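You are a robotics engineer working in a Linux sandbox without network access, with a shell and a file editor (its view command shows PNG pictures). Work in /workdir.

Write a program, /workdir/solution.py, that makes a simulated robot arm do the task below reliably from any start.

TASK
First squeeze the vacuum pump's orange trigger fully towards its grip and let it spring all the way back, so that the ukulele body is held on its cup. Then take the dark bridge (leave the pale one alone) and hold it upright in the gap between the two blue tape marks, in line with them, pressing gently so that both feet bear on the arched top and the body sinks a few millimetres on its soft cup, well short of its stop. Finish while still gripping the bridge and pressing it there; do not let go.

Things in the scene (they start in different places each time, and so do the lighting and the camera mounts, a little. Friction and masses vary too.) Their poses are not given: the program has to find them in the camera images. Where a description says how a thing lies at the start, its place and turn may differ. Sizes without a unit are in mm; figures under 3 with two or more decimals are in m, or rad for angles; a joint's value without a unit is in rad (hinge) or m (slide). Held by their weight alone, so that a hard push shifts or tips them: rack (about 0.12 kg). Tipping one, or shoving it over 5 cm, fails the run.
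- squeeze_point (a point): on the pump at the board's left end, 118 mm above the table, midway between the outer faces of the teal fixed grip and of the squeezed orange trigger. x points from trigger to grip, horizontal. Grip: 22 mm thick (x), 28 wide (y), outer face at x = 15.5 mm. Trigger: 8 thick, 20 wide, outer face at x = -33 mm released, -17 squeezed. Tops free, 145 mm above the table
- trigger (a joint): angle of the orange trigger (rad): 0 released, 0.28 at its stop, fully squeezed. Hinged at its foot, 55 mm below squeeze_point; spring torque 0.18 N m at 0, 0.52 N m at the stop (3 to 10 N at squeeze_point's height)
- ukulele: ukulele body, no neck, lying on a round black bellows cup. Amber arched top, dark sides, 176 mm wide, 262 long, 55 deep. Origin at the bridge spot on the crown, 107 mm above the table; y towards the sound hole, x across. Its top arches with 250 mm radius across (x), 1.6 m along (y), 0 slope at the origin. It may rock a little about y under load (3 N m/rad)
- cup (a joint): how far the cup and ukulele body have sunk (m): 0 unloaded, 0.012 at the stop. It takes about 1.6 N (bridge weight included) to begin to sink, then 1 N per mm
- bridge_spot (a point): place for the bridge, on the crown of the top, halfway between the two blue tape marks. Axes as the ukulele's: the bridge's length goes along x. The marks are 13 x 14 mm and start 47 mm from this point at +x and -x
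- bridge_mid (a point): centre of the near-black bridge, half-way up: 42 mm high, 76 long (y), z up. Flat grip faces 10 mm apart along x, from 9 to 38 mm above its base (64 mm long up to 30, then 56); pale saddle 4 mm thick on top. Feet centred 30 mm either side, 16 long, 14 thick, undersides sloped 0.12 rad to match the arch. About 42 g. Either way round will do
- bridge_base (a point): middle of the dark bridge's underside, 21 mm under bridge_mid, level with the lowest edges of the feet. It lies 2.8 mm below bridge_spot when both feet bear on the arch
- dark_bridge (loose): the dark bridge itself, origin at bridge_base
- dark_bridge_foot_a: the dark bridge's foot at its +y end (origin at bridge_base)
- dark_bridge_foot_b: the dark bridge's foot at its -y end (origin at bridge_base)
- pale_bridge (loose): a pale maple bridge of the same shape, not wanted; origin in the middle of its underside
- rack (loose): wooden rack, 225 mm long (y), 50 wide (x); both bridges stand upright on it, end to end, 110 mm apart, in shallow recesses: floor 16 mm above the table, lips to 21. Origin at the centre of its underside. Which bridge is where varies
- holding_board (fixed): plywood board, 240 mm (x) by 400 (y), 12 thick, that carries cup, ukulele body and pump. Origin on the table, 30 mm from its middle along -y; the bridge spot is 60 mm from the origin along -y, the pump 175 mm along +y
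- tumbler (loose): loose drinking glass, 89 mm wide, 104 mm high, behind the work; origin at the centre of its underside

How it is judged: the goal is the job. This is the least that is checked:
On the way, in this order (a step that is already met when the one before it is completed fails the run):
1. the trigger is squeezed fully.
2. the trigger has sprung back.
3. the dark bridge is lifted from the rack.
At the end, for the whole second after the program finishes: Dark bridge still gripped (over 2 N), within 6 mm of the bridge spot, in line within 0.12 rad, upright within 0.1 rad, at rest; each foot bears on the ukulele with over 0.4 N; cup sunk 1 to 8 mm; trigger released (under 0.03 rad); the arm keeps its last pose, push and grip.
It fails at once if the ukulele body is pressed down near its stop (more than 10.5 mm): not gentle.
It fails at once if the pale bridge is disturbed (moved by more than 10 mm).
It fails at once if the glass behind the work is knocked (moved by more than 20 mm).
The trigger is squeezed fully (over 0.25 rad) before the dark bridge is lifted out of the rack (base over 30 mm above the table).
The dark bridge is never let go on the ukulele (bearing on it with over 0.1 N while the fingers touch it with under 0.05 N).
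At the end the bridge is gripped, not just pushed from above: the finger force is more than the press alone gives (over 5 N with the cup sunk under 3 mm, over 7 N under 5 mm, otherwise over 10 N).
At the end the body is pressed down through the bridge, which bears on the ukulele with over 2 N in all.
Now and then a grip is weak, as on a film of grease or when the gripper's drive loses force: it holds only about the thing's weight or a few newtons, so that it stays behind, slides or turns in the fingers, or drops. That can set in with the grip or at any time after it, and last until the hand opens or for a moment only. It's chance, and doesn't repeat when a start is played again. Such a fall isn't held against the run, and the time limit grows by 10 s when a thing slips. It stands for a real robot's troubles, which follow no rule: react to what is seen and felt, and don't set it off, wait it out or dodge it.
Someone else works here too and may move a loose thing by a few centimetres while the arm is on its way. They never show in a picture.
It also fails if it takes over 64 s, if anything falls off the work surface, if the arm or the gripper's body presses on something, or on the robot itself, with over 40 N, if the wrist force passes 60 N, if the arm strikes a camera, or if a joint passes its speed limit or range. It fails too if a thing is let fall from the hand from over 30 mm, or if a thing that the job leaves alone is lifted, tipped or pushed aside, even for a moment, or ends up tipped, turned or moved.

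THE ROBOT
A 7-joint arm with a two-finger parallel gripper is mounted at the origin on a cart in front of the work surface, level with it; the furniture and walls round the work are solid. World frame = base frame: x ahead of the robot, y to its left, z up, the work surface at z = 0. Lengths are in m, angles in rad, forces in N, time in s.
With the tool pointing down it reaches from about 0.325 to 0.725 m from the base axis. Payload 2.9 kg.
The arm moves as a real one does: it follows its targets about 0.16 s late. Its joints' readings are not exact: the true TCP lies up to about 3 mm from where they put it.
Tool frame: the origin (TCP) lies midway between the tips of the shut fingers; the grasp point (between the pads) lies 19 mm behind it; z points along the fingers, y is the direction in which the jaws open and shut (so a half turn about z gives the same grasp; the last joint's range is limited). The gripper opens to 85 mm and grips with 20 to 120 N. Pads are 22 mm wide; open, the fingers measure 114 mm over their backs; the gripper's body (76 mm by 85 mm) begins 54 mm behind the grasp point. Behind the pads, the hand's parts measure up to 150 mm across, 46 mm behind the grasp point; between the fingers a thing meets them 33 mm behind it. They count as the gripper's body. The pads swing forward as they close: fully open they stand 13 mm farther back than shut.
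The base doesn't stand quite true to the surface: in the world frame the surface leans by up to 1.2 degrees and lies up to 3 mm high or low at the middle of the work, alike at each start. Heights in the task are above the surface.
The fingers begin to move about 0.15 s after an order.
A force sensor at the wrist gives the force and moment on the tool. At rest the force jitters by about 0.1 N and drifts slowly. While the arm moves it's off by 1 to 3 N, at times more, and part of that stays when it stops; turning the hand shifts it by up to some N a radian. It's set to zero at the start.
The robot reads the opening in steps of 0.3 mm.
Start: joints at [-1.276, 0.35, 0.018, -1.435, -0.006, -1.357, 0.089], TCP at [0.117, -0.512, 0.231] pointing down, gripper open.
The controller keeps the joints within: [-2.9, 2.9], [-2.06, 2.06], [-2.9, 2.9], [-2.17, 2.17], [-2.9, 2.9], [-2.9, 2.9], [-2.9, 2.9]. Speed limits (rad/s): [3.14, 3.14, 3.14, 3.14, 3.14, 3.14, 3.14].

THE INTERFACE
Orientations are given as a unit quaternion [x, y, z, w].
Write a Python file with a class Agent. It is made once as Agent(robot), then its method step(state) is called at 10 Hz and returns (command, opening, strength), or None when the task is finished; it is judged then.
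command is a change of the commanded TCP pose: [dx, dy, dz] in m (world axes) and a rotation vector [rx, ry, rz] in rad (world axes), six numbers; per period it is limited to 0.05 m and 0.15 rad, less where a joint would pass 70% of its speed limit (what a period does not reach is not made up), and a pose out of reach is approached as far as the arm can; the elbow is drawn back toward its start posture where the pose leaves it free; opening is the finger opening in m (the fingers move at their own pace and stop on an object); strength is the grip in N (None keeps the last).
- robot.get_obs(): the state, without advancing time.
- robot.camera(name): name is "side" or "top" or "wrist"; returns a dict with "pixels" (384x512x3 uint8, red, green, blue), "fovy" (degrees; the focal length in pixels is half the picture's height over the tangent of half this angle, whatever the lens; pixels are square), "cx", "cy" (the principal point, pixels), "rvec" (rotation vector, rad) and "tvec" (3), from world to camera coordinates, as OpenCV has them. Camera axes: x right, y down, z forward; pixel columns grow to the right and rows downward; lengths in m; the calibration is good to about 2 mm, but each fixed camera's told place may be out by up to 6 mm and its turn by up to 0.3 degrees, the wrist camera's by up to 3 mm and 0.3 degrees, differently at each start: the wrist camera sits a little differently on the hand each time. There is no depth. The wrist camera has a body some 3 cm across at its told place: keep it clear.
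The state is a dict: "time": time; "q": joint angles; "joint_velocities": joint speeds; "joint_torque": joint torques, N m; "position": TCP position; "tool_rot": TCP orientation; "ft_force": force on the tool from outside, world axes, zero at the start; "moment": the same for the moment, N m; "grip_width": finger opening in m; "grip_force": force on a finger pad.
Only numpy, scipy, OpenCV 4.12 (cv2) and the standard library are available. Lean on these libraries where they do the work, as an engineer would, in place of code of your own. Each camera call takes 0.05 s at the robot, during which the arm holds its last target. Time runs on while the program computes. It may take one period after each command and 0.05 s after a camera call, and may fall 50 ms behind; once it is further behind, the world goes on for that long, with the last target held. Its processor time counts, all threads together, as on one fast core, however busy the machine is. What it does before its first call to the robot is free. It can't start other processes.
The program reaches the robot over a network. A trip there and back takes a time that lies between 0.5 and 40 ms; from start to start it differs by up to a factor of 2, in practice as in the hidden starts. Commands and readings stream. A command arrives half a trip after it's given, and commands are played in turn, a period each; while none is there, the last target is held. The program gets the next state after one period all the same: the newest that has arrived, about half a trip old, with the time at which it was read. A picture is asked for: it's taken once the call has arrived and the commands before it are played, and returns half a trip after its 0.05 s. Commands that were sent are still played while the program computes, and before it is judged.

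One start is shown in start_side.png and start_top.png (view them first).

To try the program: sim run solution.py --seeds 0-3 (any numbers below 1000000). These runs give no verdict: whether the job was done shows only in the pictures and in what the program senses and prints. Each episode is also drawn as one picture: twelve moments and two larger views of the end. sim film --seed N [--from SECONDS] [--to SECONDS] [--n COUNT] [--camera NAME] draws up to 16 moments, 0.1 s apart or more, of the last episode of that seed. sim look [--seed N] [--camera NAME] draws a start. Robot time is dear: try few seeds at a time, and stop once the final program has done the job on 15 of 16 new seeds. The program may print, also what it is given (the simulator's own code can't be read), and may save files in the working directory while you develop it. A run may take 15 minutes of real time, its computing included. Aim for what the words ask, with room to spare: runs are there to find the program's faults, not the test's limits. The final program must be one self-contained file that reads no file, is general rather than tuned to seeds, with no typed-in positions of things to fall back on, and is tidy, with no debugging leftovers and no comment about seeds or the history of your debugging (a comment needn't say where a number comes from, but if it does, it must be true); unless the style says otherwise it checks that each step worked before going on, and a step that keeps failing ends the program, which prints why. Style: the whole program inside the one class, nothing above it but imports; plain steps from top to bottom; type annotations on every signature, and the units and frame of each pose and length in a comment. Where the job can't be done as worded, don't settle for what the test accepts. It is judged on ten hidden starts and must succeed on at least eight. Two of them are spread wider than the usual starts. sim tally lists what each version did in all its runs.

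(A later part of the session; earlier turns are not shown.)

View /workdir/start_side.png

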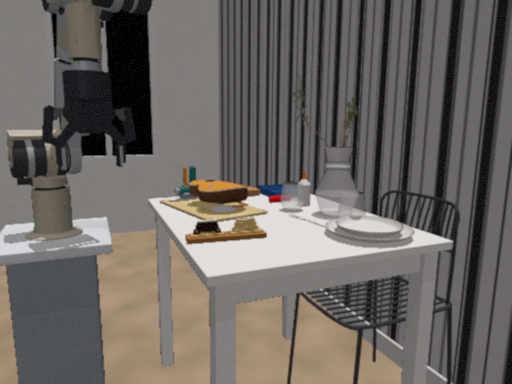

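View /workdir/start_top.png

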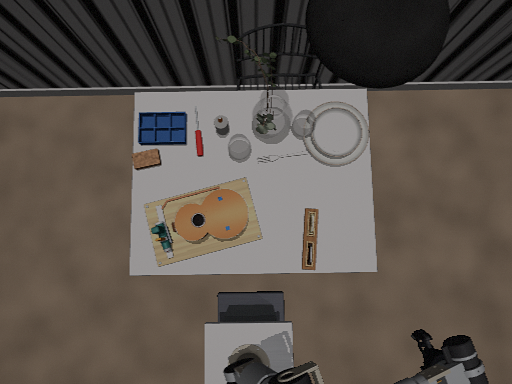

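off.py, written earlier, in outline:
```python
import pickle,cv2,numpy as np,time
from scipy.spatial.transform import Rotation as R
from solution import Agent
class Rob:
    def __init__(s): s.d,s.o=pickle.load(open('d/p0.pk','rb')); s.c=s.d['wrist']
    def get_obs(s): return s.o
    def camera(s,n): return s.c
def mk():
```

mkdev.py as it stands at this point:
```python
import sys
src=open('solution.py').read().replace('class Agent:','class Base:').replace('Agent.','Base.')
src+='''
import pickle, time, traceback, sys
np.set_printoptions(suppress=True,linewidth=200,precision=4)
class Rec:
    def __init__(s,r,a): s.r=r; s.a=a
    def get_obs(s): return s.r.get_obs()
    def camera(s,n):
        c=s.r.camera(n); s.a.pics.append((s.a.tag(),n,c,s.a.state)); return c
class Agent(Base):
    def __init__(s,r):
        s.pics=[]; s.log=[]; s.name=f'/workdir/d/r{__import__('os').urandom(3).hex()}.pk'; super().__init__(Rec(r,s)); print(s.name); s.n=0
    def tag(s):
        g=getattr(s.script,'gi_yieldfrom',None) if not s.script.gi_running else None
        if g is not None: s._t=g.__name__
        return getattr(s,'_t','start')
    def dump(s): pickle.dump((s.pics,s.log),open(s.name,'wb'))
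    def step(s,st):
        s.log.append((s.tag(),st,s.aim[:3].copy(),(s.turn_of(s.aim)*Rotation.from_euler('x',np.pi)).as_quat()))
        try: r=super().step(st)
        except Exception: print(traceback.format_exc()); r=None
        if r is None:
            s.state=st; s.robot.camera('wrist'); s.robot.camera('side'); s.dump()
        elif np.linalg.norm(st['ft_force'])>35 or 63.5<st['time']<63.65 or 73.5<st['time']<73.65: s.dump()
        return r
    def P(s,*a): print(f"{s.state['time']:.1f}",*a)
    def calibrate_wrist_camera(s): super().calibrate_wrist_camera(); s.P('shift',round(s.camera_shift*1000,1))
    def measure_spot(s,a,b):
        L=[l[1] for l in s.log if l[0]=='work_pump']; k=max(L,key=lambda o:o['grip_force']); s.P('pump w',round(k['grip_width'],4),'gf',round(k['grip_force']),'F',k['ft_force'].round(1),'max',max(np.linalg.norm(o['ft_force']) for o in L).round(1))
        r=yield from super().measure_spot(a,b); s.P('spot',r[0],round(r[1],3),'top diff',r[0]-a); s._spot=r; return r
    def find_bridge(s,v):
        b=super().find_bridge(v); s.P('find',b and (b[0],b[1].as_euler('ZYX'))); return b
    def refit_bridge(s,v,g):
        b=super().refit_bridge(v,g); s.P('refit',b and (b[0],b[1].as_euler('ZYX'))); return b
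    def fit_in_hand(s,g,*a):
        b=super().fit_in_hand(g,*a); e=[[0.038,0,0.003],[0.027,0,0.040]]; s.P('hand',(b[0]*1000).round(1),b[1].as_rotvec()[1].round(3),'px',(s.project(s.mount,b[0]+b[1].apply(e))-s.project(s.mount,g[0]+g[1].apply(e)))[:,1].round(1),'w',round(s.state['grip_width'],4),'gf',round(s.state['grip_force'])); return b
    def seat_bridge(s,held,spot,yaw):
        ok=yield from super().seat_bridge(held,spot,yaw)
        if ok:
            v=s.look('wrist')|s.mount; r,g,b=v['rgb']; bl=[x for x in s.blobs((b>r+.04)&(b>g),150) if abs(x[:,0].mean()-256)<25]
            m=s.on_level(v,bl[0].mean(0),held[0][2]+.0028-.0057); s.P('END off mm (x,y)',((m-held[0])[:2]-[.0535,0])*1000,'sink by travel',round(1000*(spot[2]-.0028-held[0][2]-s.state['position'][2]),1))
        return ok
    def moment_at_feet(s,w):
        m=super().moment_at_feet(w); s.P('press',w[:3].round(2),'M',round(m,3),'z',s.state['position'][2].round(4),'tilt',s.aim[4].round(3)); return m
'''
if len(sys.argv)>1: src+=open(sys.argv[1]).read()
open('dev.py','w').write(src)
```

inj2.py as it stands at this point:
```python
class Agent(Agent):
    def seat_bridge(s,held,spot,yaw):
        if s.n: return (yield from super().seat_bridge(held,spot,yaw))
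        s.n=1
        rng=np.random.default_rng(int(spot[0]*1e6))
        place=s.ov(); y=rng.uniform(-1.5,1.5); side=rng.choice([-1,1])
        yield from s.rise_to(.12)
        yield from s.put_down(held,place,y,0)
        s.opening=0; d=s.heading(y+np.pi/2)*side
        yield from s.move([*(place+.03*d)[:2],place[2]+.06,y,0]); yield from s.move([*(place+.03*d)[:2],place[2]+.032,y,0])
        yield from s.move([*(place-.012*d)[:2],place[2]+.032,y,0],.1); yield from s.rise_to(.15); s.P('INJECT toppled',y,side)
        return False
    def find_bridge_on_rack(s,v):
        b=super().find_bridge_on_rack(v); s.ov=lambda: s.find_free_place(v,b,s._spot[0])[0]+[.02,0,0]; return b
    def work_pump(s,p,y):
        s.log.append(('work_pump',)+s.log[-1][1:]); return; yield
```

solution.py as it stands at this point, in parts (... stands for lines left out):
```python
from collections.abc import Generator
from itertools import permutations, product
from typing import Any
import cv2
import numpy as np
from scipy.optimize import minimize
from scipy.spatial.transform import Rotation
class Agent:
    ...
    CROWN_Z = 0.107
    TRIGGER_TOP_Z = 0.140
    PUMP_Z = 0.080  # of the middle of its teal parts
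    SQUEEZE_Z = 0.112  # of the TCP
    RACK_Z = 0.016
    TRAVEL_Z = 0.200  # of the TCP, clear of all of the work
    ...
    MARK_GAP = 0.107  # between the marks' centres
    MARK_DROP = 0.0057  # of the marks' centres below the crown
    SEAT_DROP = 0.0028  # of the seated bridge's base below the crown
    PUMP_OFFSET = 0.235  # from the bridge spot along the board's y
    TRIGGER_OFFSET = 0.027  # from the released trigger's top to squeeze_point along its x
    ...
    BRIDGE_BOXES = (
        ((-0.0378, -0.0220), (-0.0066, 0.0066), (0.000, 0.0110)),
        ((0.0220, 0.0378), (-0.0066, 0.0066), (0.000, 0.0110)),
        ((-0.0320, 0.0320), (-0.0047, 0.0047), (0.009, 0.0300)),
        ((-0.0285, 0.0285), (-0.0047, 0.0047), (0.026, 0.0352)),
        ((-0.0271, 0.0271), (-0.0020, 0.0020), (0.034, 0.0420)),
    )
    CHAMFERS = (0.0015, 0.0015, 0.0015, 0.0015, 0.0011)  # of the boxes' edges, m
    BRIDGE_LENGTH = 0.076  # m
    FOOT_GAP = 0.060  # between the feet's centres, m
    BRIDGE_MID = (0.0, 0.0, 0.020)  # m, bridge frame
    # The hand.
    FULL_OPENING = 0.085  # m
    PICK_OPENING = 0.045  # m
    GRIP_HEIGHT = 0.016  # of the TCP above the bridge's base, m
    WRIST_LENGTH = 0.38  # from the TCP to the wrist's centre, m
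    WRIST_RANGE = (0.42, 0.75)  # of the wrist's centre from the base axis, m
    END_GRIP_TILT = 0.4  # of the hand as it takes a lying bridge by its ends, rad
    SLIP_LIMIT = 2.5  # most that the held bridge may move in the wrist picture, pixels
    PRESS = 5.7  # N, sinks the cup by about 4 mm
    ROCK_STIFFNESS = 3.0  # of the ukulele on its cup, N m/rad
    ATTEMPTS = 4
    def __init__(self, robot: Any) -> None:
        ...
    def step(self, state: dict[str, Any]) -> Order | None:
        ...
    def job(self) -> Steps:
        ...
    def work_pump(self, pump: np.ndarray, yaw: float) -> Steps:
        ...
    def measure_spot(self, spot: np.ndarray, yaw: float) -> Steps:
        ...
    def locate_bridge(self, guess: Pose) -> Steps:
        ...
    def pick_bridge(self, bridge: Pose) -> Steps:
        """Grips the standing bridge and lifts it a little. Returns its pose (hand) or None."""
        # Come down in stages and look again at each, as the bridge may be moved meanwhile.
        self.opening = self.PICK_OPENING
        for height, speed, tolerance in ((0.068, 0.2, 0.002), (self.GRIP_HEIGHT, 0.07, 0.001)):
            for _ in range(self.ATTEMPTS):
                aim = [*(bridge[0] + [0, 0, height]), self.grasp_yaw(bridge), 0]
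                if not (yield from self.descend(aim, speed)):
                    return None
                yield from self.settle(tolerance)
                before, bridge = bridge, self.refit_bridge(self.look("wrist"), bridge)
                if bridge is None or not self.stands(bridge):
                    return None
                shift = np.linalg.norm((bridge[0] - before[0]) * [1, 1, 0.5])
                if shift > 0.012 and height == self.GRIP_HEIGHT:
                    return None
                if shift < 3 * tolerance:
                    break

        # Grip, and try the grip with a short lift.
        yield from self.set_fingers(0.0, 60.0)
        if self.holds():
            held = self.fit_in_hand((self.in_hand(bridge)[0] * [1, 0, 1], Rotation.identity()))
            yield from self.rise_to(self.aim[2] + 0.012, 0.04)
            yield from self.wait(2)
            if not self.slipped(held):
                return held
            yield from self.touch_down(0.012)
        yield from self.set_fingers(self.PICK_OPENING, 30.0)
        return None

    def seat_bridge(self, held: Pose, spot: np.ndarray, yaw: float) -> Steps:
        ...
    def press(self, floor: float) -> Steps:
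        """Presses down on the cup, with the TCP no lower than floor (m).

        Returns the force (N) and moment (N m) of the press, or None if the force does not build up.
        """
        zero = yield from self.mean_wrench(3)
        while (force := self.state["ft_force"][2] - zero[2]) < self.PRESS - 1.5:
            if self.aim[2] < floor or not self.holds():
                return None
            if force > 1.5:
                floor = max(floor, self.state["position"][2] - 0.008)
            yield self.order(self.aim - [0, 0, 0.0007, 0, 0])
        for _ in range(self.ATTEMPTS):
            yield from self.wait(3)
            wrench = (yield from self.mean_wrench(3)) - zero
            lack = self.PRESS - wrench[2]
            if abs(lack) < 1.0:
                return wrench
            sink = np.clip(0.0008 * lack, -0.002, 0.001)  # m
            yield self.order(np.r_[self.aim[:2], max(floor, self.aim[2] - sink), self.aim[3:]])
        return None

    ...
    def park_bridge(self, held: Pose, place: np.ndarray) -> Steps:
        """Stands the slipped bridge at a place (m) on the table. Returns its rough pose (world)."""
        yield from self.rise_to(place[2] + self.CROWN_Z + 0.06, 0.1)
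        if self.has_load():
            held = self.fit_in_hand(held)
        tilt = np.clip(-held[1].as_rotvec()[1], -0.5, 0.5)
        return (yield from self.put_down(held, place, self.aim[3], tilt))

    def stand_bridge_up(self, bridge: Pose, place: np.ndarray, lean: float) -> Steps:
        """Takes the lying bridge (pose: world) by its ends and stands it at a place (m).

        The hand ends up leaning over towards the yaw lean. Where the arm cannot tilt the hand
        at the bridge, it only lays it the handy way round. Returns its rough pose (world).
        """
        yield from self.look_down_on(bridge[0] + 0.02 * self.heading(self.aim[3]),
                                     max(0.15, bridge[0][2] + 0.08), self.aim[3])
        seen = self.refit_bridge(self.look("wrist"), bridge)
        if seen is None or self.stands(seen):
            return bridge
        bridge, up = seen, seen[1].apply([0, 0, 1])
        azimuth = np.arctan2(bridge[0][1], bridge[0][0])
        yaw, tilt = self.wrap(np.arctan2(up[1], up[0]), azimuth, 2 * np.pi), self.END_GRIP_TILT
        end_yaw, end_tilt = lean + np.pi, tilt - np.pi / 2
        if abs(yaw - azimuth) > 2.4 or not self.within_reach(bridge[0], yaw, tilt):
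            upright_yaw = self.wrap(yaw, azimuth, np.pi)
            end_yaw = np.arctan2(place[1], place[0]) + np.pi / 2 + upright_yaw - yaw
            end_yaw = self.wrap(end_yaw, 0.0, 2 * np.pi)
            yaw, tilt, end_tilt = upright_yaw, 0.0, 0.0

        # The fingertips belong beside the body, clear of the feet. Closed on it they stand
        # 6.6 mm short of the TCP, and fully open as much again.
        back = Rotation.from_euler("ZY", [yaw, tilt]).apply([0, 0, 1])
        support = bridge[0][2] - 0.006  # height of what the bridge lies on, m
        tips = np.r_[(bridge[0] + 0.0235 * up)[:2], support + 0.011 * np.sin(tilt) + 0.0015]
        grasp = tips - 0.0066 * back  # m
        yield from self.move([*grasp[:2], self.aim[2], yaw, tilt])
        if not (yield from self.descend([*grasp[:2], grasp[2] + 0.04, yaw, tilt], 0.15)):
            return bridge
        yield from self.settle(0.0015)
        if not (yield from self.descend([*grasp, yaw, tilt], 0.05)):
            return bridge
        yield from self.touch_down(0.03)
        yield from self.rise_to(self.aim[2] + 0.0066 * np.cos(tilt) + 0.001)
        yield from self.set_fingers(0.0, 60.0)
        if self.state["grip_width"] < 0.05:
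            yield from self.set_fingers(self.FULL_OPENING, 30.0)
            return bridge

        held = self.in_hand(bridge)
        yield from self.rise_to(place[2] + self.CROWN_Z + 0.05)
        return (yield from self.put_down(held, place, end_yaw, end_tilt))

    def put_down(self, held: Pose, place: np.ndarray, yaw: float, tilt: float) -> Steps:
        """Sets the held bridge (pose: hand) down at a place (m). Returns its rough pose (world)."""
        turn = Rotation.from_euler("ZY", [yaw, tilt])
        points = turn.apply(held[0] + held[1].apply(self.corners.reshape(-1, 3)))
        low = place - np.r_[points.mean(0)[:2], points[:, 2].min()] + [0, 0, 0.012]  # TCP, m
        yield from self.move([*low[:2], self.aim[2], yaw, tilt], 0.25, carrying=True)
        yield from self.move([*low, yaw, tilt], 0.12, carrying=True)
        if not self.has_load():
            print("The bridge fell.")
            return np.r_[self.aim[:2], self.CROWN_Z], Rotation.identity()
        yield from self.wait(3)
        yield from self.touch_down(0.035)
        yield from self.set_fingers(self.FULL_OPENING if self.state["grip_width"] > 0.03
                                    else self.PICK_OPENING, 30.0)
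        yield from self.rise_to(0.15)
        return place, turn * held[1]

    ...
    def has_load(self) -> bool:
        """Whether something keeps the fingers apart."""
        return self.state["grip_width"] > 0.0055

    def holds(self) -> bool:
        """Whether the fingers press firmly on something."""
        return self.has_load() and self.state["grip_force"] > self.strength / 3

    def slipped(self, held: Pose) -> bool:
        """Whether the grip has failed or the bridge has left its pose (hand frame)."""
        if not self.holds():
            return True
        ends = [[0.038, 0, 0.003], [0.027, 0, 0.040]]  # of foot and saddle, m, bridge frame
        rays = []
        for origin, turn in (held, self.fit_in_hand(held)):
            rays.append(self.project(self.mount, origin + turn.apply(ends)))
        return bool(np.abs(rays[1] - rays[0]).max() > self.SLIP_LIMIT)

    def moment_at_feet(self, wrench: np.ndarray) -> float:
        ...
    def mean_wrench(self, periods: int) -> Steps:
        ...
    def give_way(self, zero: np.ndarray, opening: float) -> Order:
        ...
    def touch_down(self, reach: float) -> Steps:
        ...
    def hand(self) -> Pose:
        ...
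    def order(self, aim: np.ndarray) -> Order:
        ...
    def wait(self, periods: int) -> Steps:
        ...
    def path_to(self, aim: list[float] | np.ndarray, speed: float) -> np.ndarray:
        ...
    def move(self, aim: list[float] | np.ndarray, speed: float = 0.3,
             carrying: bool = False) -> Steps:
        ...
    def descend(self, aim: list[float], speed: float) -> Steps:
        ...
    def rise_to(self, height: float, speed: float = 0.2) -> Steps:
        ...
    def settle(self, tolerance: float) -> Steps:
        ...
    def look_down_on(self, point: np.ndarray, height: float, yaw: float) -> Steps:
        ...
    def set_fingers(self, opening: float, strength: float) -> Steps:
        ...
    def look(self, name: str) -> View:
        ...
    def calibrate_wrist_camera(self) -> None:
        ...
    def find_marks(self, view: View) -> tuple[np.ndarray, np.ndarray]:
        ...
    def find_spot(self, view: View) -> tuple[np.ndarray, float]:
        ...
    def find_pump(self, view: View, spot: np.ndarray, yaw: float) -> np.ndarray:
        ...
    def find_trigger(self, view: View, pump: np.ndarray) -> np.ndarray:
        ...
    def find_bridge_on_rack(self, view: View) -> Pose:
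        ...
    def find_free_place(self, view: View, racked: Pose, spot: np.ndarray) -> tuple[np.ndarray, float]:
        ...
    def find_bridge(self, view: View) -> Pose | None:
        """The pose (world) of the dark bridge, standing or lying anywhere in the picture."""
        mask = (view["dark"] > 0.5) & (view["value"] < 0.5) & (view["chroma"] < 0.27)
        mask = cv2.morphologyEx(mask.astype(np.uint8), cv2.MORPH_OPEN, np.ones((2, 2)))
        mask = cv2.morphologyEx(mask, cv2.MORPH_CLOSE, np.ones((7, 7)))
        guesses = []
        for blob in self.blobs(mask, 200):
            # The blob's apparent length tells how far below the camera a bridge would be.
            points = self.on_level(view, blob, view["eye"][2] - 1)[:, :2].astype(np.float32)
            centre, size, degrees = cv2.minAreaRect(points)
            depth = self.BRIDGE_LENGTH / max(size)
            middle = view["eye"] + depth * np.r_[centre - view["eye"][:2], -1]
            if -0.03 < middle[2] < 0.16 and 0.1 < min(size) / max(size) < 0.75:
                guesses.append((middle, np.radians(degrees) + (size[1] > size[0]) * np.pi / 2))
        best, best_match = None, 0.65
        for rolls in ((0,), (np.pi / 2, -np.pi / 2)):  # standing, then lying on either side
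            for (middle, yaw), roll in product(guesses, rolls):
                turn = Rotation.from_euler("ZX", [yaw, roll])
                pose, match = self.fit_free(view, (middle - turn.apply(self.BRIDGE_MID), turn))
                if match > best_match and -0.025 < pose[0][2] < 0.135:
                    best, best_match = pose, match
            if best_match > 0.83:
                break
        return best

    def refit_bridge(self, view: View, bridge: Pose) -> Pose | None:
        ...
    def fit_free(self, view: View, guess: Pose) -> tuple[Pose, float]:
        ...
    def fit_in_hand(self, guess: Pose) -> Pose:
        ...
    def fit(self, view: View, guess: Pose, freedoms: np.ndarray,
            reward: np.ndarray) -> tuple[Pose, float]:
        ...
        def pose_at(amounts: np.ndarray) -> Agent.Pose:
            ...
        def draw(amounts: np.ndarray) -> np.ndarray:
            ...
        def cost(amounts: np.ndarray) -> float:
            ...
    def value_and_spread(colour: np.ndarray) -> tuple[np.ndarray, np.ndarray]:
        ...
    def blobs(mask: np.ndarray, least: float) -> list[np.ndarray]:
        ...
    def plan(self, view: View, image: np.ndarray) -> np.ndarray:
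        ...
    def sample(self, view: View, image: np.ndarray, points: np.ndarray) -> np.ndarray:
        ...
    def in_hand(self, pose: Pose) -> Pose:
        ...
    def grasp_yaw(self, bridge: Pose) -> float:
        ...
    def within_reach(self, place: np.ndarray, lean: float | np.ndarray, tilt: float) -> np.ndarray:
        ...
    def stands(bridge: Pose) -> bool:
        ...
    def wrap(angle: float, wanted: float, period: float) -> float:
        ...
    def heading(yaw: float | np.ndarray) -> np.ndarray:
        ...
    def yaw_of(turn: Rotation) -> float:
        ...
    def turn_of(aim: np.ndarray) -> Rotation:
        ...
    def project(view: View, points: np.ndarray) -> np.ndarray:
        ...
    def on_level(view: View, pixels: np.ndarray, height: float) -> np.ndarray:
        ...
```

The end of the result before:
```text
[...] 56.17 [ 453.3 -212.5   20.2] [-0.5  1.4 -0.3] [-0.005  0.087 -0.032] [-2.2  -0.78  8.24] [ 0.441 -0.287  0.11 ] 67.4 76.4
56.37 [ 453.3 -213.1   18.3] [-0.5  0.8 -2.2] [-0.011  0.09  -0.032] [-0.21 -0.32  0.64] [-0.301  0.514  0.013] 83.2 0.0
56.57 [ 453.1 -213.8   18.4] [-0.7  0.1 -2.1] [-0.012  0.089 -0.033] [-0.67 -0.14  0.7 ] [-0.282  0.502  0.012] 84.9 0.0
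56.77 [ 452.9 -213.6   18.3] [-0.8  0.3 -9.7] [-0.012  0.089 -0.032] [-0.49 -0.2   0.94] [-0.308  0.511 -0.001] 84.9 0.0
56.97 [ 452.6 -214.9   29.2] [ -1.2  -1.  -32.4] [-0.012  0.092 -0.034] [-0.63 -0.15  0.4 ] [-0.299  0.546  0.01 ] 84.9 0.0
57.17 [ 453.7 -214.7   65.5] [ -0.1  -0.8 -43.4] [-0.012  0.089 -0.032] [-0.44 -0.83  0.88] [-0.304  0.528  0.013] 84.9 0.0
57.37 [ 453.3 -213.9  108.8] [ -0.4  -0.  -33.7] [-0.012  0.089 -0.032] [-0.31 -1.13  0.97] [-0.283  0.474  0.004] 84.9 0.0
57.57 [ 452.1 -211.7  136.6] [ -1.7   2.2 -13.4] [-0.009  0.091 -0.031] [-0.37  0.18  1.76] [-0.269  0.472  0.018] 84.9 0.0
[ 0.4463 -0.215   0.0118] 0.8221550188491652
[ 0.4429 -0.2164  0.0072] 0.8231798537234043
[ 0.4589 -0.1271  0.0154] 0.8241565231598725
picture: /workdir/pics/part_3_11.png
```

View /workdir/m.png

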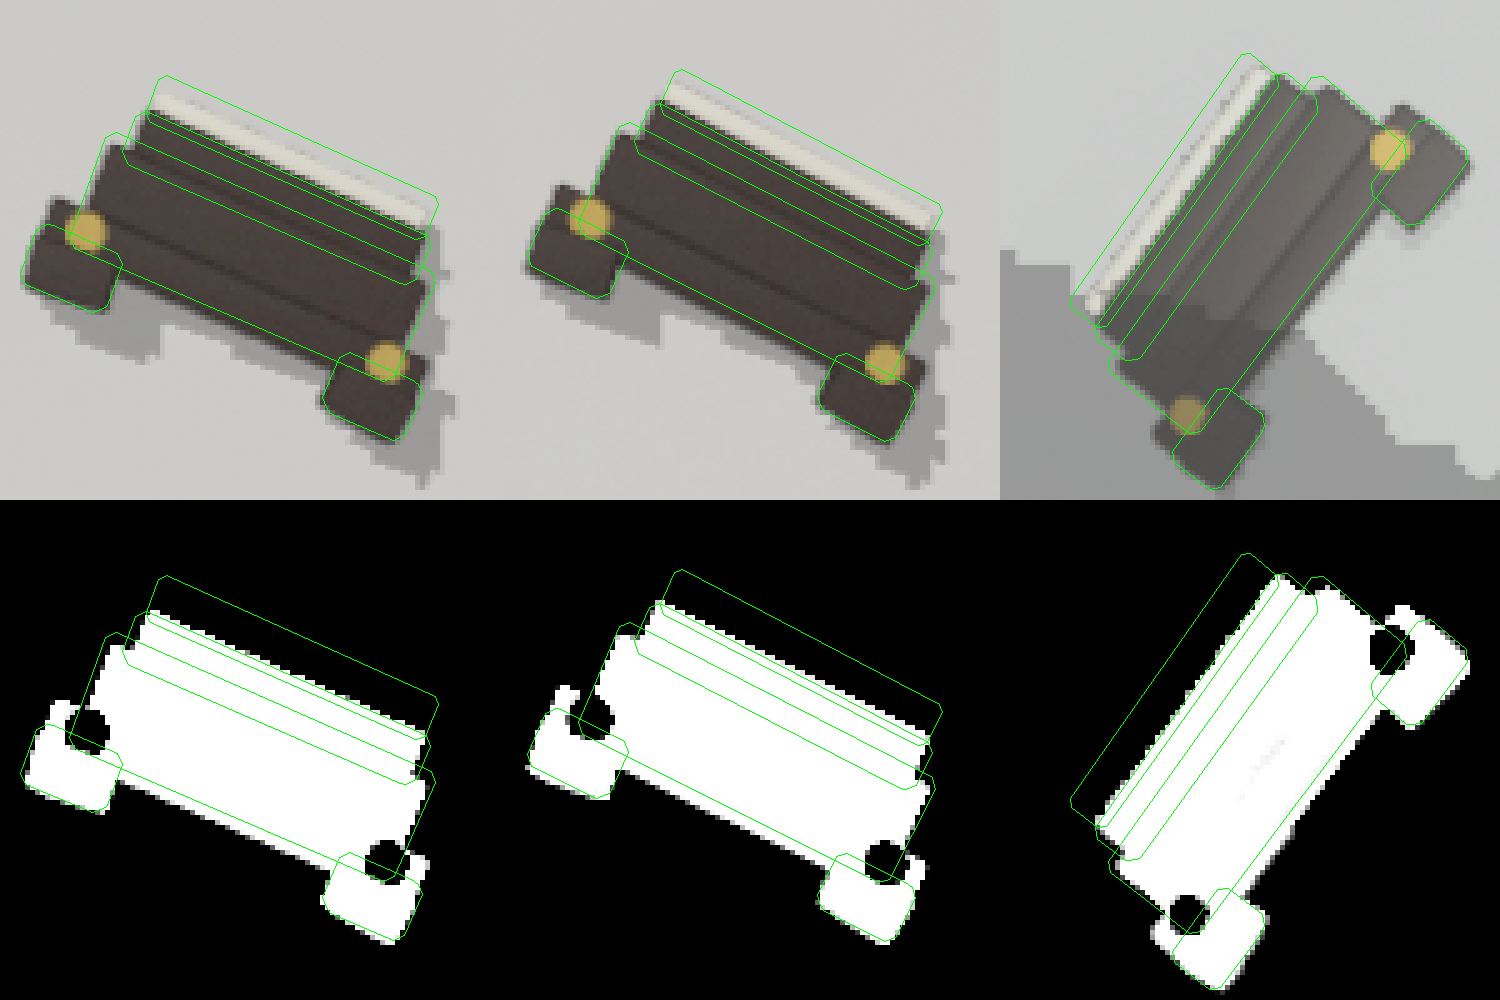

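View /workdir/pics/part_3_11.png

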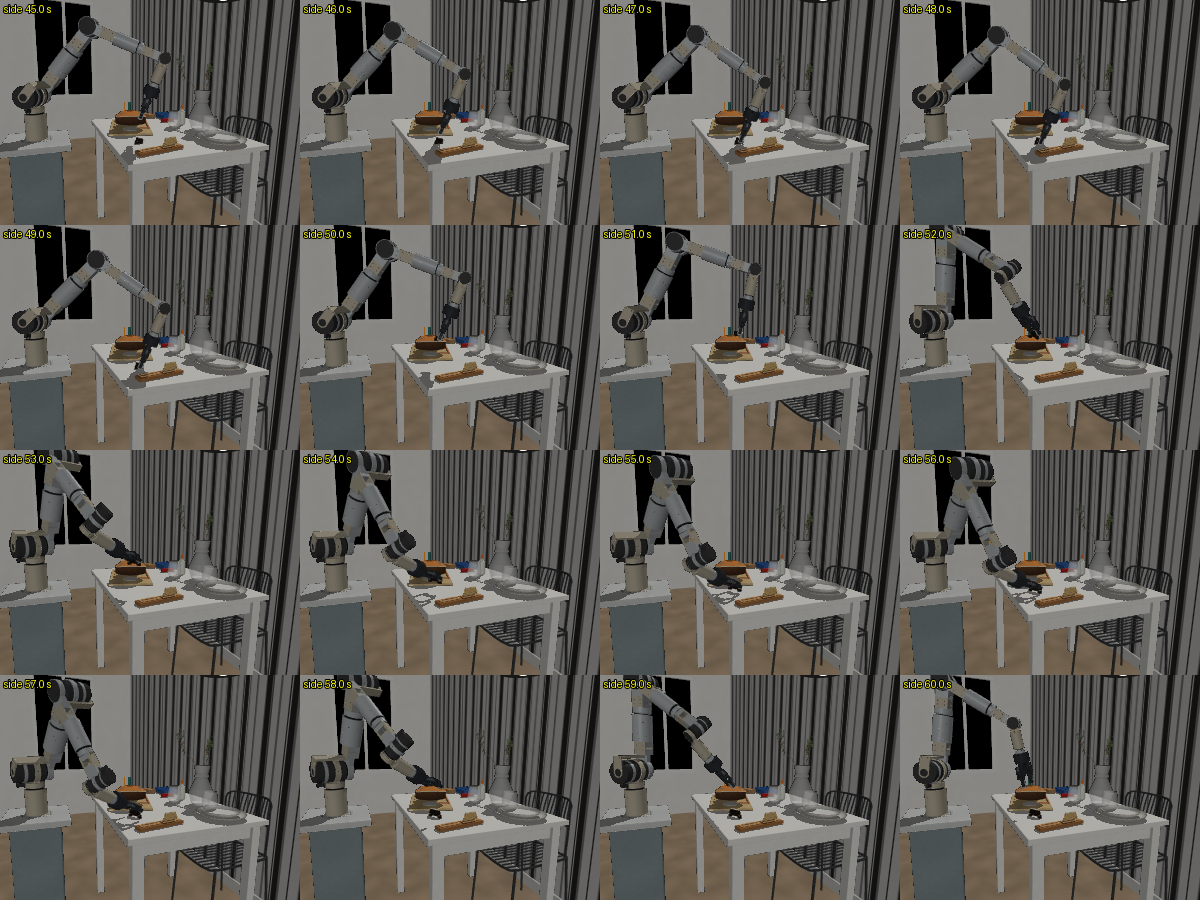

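```bash
cd /workdir; cat > t5.py <<'E'
from off import *
from itertools import product
from scipy.optimize import least_squares
r,a=mk()
V=[]; init=[]
def add(k,c,shift):
    r.c=c; a.camera_shift=0; v=a.look('wrist'); b=a.find_bridge(v); uv=a.project(v,b[0]+a.corners@b[1].as_matrix().T).reshape(-1,2)
    lo=(uv.min(0)-5).astype(int); hi=(uv.max(0)+5).astype(int); V.append((k,v,lo,v['dark'][lo[1]:hi[1],lo[0]:hi[0]],b[1].as_euler('ZYX')[2]))
    if k==len(init): init.append(np.r_[b[0]*1000,b[1].as_euler('ZYX')[0]*30])
    else: init[k][3]=a.wrap(init[k][3]/30,init[k][3]/30,np.pi)*30
k=0
for f in ('r4b681c','rf7635a','r2195618','re8fe23'):
    P,L=pickle.load(open(f'd/{f}.pk','rb'))
    for t,n,c,o in P:
        if n=='wrist' and (t=='locate_bridge' or t=='pick_bridge' and o['grip_width']>.03): add(k,c,0)
    k+=1
for f in ('rceaf96','r6afaa5'):
    P,L=pickle.load(open(f'd/{f}.pk','rb'))
    for i,(t,n,c,o) in enumerate(P):
        if n=='wrist' and t=='stand_bridge_up': add(k,c,0); k+=1
names='c cs ch fl ft fh fb bt bb bh sl sh dl dt'.split(); x0=np.array([1.5,1.1,1.5,38,6.7,15,0.3,4.8,7,29,28,37,27,2]); N=len(x0)
def model(m):
    c,cs,ch,fl,ft,fh,fb,bt,bb,bh,sl,sh,dl,dt=m
    B=[((-fl,-22),(-ft,ft),(fb,fh)),((22,fl),(-ft,ft),(fb,fh)),((-32,32),(-bt,bt),(bb,bh)),((-sl,sl),(-bt,bt),(24,sh)),((-dl,dl),(-dt,dt),(sh-.5,42))]
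    sg=np.array(list(product((-1,1),repeat=3)))
    return np.array([np.concatenate([np.array(list(product(*b)))-sg*(1-e)*cc for e in np.eye(3)]) for b,cc in zip(B,[c]*3+[ch,cs])])/1000
def rend(x):
    M=model(x[:N]); out=[]
    for k,v,lo,d,roll in V:
        p=x[N+4*k:N+4+4*k]; uv=a.project(v,p[:3]/1000+M@R.from_euler('ZX',[p[3]/30,roll*1.04]).as_matrix().T); Z=8
        cv=np.zeros((d.shape[0]*Z,d.shape[1]*Z),'u1')
        for b,ink in zip((16*((uv-lo+.5)*Z-.5)).astype('i4'),(255,255,255,255,0)): cv2.fillConvexPoly(cv,cv2.convexHull(b),ink,shift=4)
        out.append(cv2.resize(cv,d.shape[::-1],interpolation=cv2.INTER_AREA)/255.)
    return out
def res(x): return np.concatenate([cv2.GaussianBlur(o-V[i][3],(0,0),.7).ravel() for i,o in enumerate(rend(x))]+[(x[:N]-x0)*1])
def jac(x): return np.array([(res(x+e*.2)-res(x-e*.2))/.4 for e in np.eye(len(x))]).T
s=least_squares(res,np.r_[x0,np.ravel(init)],jac,max_nfev=15,loss='soft_l1',f_scale=.3)
print({n:float(v) for n,v in zip(names,s.x.round(2))}); print(s.x[N:].reshape(-1,4),s.cost)
ims=[cv2.resize((np.dstack([o,V[i][3],V[i][3]])*255).astype('u1'),None,fx=3,fy=3,interpolation=0) for i,o in enumerate(rend(s.x))]
cv2.imwrite('m.png',np.hstack([np.pad(i,((0,600-len(i)),(0,0),(0,0))) for i in ims]))
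E
time python3 t5.py
```

View /workdir/m.png

```text
{'c': 1.73, 'cs': 0.87, 'ch': 1.0, 'fl': 37.54, 'ft': 6.61, 'fh': 15.36, 'fb': 0.22, 'bt': 4.78, 'bb': 7.79, 'bh': 29.14, 'sl': 27.52, 'sh': 38.01, 'dl': 27.4, 'dt': 2.05}
[[ 396.8496 -194.4656   19.1671   76.9076]
 [ 554.386  -347.7006   15.5029    3.7854]
 [ 572.1442 -359.5119   11.8981   86.4949]
 [ 555.0491 -208.8133   13.27     93.6   ]
 [ 445.3749 -214.6675    7.3985   35.1958]
 [ 442.0529 -216.05      7.2992   33.9779]
 [ 458.0969 -127.4971   11.626    74.1624]] 356.34654000841294

real	0m14.587s
user	0m20.122s
sys	0m2.105s
```

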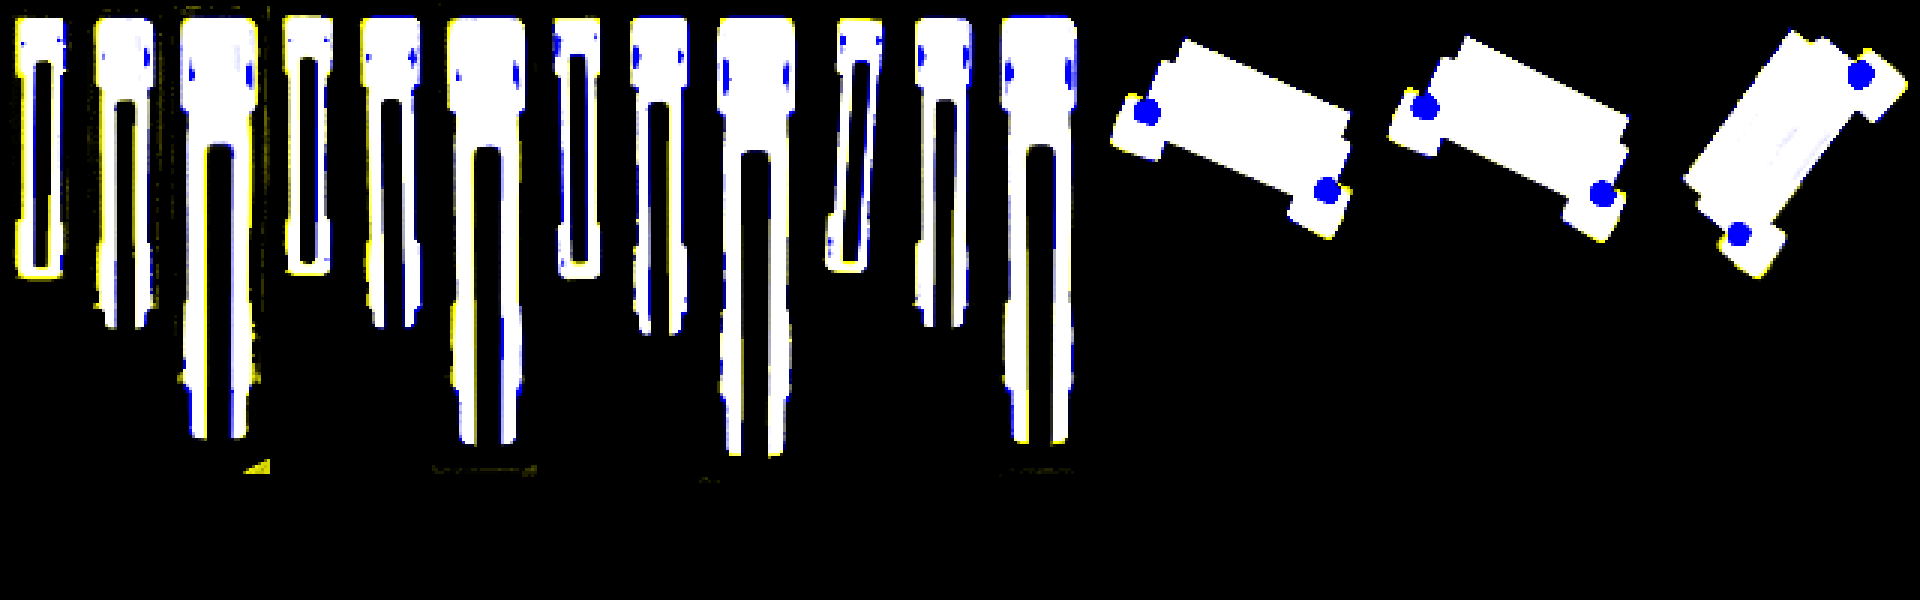

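```bash
cd /workdir; python3 - <<'E'
s=open('solution.py').read()
def rep(a,b):
    global s
    assert s.count(a)==1,a
    s=s.replace(a,b)
a=s.index("        ((-0.0378"); b=s.index("    BRIDGE_LENGTH")
s=s[:a]+'''        ((-0.0376, -0.0220), (-0.0066, 0.0066), (0.0000, 0.0154)),
        ((0.0220, 0.0376), (-0.0066, 0.0066), (0.0000, 0.0154)),
        ((-0.0320, 0.0320), (-0.0048, 0.0048), (0.0078, 0.0292)),
        ((-0.0275, 0.0275), (-0.0048, 0.0048), (0.0240, 0.0380)),
        ((-0.0274, 0.0274), (-0.0020, 0.0020), (0.0375, 0.0420)),
    )
    CHAMFERS = (0.0017, 0.0017, 0.0017, 0.0010, 0.0009)  # of the boxes' edges, m
'''+s[b:]
rep('''        yield from self.set_fingers(0.0, 60.0)
        if self.holds():
            held =''','''        if (yield from self.grip(0.006)):
            held =''')
rep('''        yield from self.set_fingers(0.0, 60.0)
        if self.state["grip_width"] < 0.05:
            yield from self.set_fingers(self.FULL_OPENING, 30.0)
            return bridge
''','''        if not (yield from self.grip(0.05)):
            return bridge
''')
rep('''            yield from self.touch_down(0.012)
        yield from self.set_fingers(self.PICK_OPENING, 30.0)
''','''            yield from self.touch_down(0.012)
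            yield from self.set_fingers(self.PICK_OPENING, 30.0)
''')
rep('''    def slipped(self''','''    def grip(self, least: float) -> Steps:
        """Closes on a thing wider than least (m). Returns False, with the hand open, if it cannot."""
        opening = self.opening
        for _ in range(2):
            yield from self.set_fingers(0.0, self.GRIP_FORCE)
            yield from self.wait(1)
            found = self.state["grip_width"] > least
            if found and self.holds():
                return True
            yield from self.set_fingers(opening, 30.0)
            if not found:
                break
            print("The grip is weak.")
        return False

    def slipped(self''')
rep("    GRIP_HEIGHT =","    GRIP_FORCE = 60.0  # on the bridge, N\n    GRIP_HEIGHT =")
rep("> self.strength / 3","> self.GRIP_FORCE / 3")
rep('''        yield from self.rise_to(place[2] + self.CROWN_Z + 0.06, 0.1)
''','''        self.strength = 2 * self.GRIP_FORCE
        yield from self.rise_to(place[2] + self.CROWN_Z + 0.06, 0.1)
''')
rep('''        # The fingertips belong beside the body, clear of the feet. Closed on it they stand
        # 6.6 mm short of the TCP, and fully open as much again.
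        back = Rotation.from_euler("ZY", [yaw, tilt]).apply([0, 0, 1])
        support = bridge[0][2] - 0.006  # height of what the bridge lies on, m
        tips = np.r_[(bridge[0] + 0.0235 * up)[:2], support + 0.011 * np.sin(tilt) + 0.0015]
        grasp = tips - 0.0066 * back  # m
''','''        # The fingertips belong level with the bridge's middle; this far apart they stand 10 mm
        # short of the TCP. They feel for what the bridge lies on, and close just above it.
        tips = bridge[0] + (0.021 if tilt else 0.015) * up  # m
        grasp = tips - Rotation.from_euler("ZY", [yaw, tilt]).apply([0, 0, 0.010])  # TCP, m
''')
rep("self.rise_to(self.aim[2] + 0.0066 * np.cos(tilt) + 0.001)","self.rise_to(self.aim[2] + 0.005)")
rep("descend([*grasp, yaw, tilt], 0.05)","descend([*grasp[:2], grasp[2] + 0.002, yaw, tilt], 0.05)")
rep('''        yield from self.wait(3)
        yield from self.touch_down(0.035)''','''        yield from self.settle(0.005)
        yield from self.touch_down(0.035)''')
open('solution.py','w').write(s)
s=open('mkdev.py').read()
s=s.replace("    def find_bridge(s,v):","    def find_bridge_on_rack(s,v):\n        b=super().find_bridge_on_rack(v); s.P('rackguess',b[0]); return b\n    def find_bridge(s,v):")
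open('mkdev.py','w').write(s)
E
cat > inj3.py <<'E'
class Agent(Agent):
    def work_pump(s,p,y):
        s.log.append(('work_pump',)+s.log[-1][1:]); return; yield
    def press(s,f):
        w=yield from super().press(f)
        if s.n: return w
        s.n=1; s.P('INJECT leave on ukulele'); yield from s.set_fingers(.02,30); yield from s.rise_to(s.aim[2]+.045); yield from s.set_fingers(0,60); return None
E
cat > inj4.py <<'E'
class Agent(Agent):
    def work_pump(s,p,y):
        s.log.append(('work_pump',)+s.log[-1][1:]); return; yield
    def order(s,aim):
        o=super().order(aim)
        if hasattr(s,'_spot') and s.has_load() and s.opening==0 and s.n<2 and aim[2]>.1:
            d=np.linalg.norm(aim[:2]-s._spot[0][:2])
            if s.n or d<(.05,.26)[int(s._spot[0][1]>.04)]:
                s.n+=1; s.P('INJECT drop',d); return o[0],.014,o[2]
        return o
E
python3 mkdev.py inj3.py; sim run dev.py --seeds 19 | grep -v ' hand '; python3 mkdev.py inj4.py; sim run dev.py --seeds 16,22 | grep -v ' hand '
```

```text
seed 19: ran (48.32 s, 0.38 s of it while the program computed)
  peaks (forces smoothed over 0.04 s; joint_speed as a share of its limit): {'wrist_N': 14.75, 'joint_speed': 0.4}
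  printed:
    /workdir/d/r61d6ac.pk
    0.1 shift -1.4
    0.1 rackguess [ 0.415  -0.1666  0.016 ]
    0.1 pump w 0.0855 gf 0 F [0. 0. 0.] max 0.0
    5.5 spot [0.5238 0.0597 0.1084] -0.279 top diff [-0.0036 -0.0045  0.0014]
    7.2 find (array([0.4946, 0.0024, 0.0831]), array([ 2.5585,  0.    , -1.5708]))
    The bridge lies on its side; standing it up.
    8.6 refit (array([0.5   , 0.0272, 0.1291]), array([ 0.9401,  0.    , -1.5708]))
    20.5 find (array([ 0.4096, -0.1702,  0.0165]), array([0.0486, 0.    , 0.    ]))
    22.2 refit (array([ 0.411 , -0.1728,  0.0152]), array([0.0275, 0.    , 0.    ]))
    23.6 refit (array([ 0.411, -0.173,  0.016]), array([0.023, 0.   , 0.   ]))
    31.8 INJECT leave on ukulele
    The bridge slipped in the fingers; taking it anew.
    The bridge fell.
    34.8 find (array([0.5233, 0.0588, 0.0982]), array([2.858, 0.   , 0.   ]))
    35.9 refit (array([0.5218, 0.0602, 0.0937]), array([2.8546, 0.    , 0.    ]))
    37.4 refit (array([0.5234, 0.0589, 0.101 ]), array([2.8583, 0.    , 0.    ]))
    38.4 refit (array([0.5231, 0.0591, 0.0999]), array([2.8573, 0.    , 0.    ]))
    The grip is weak.
    46.7 press [-0.57  0.03  5.22] M 0.049 z 0.1138 tilt 0.0
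    46.7 END off mm (x,y) [-0.5316  0.0516] sink by travel 8.1
    The bridge is seated and pressed at 46.7 s.
seed 19 drawn, picture: /workdir/pics/film_20_19.png
1 run
seed 16: ran (26.99 s, 0.39 s of it while the program computed)
  peaks (forces smoothed over 0.04 s; joint_speed as a share of its limit): {'wrist_N': 3.9, 'joint_speed': 0.68}
  printed:
    /workdir/d/rd2bc19.pk
    0.2 shift -0.2
    0.2 rackguess [ 0.567  -0.2922  0.016 ]
    0.2 pump w 0.0855 gf 0 F [0. 0. 0.] max 0.0
    5.2 spot [ 0.578  -0.0977  0.1077] -0.099 top diff [0.0017 0.0061 0.0007]
    6.7 find (array([ 0.5715, -0.2915,  0.0165]), array([0.2996, 0.    , 0.    ]))
    7.6 refit (array([ 0.5697, -0.2915,  0.0118]), array([0.2951, 0.    , 0.    ]))
    9.1 refit (array([ 0.5696, -0.2918,  0.0116]), array([0.294, 0.   , 0.   ]))
    12.7 INJECT drop 0.049765344315491164
    12.8 INJECT drop 0.024976738535419336
    The bridge slipped in the fingers; taking it anew.
    The bridge fell.
    14.5 find (array([ 0.4615, -0.3196,  0.0125]), array([0.2893, 0.    , 0.    ]))
    16.5 find None
    16.5 refit None
    The bridge did not come with the hand; trying again.
    18.1 find None
    19.3 find None
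    20.4 find (array([ 0.1387, -0.1011,  0.0336]), array([ 1.6517,  0.    , -1.5708]))
    The bridge lies on its side; standing it up.
    21.9 refit (array([ 0.1629, -0.147 ,  0.098 ]), array([ 1.9631,  0.    , -1.5708]))
    Gave up at 25.5 s: the arm cannot reach its aim.
seed 22: ran (29.89 s, 0.26 s of it while the program computed)
  peaks (forces smoothed over 0.04 s; joint_speed as a share of its limit): {'wrist_N': 9.82, 'joint_speed': 0.27}
  printed:
    /workdir/d/r6b3c73.pk
    0.1 shift 0.4
    0.1 rackguess [ 0.3958 -0.3557  0.016 ]
    0.1 pump w 0.0855 gf 0 F [0. 0. 0.] max 0.0
    5.6 spot [0.5883 0.1134 0.1066] 0.084 top diff [-0.0006  0.0035 -0.0004]
    8.0 find (array([ 0.3998, -0.3541,  0.0159]), array([2.9272, 0.    , 0.    ]))
    8.9 refit (array([ 0.3981, -0.3536,  0.012 ]), array([2.9242, 0.    , 0.    ]))
    10.3 refit (array([ 0.3981, -0.3539,  0.014 ]), array([2.9247, 0.    , 0.    ]))
    14.3 INJECT drop 0.25223846660053023
    14.4 INJECT drop 0.21303567015330888
    The bridge slipped in the fingers; taking it anew.
    The bridge fell.
    16.1 find (array([ 0.4936, -0.0899,  0.0102]), array([0.0471, 0.    , 0.    ]))
    17.8 find (array([ 0.4917, -0.095 , -0.0017]), array([0.0353, 0.    , 0.    ]))
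    17.8 refit (array([ 0.4917, -0.095 , -0.0017]), array([0.0353, 0.    , 0.    ]))
    18.5 refit (array([ 0.4917, -0.0951, -0.0023]), array([0.032, 0.   , 0.   ]))
    19.9 refit (array([ 0.4914, -0.0955, -0.0025]), array([0.0318, 0.    , 0.    ]))
    28.3 press [-0.79 -0.12  5.62] M 0.029 z 0.1109 tilt 0.0
    28.3 END off mm (x,y) [-0.3337  0.3374] sink by travel 6.9
    The bridge is seated and pressed at 28.3 s.
seed 16 drawn, picture: /workdir/pics/film_22_16.png
seed 22 drawn, picture: /workdir/pics/film_22_22.png
2 run
```

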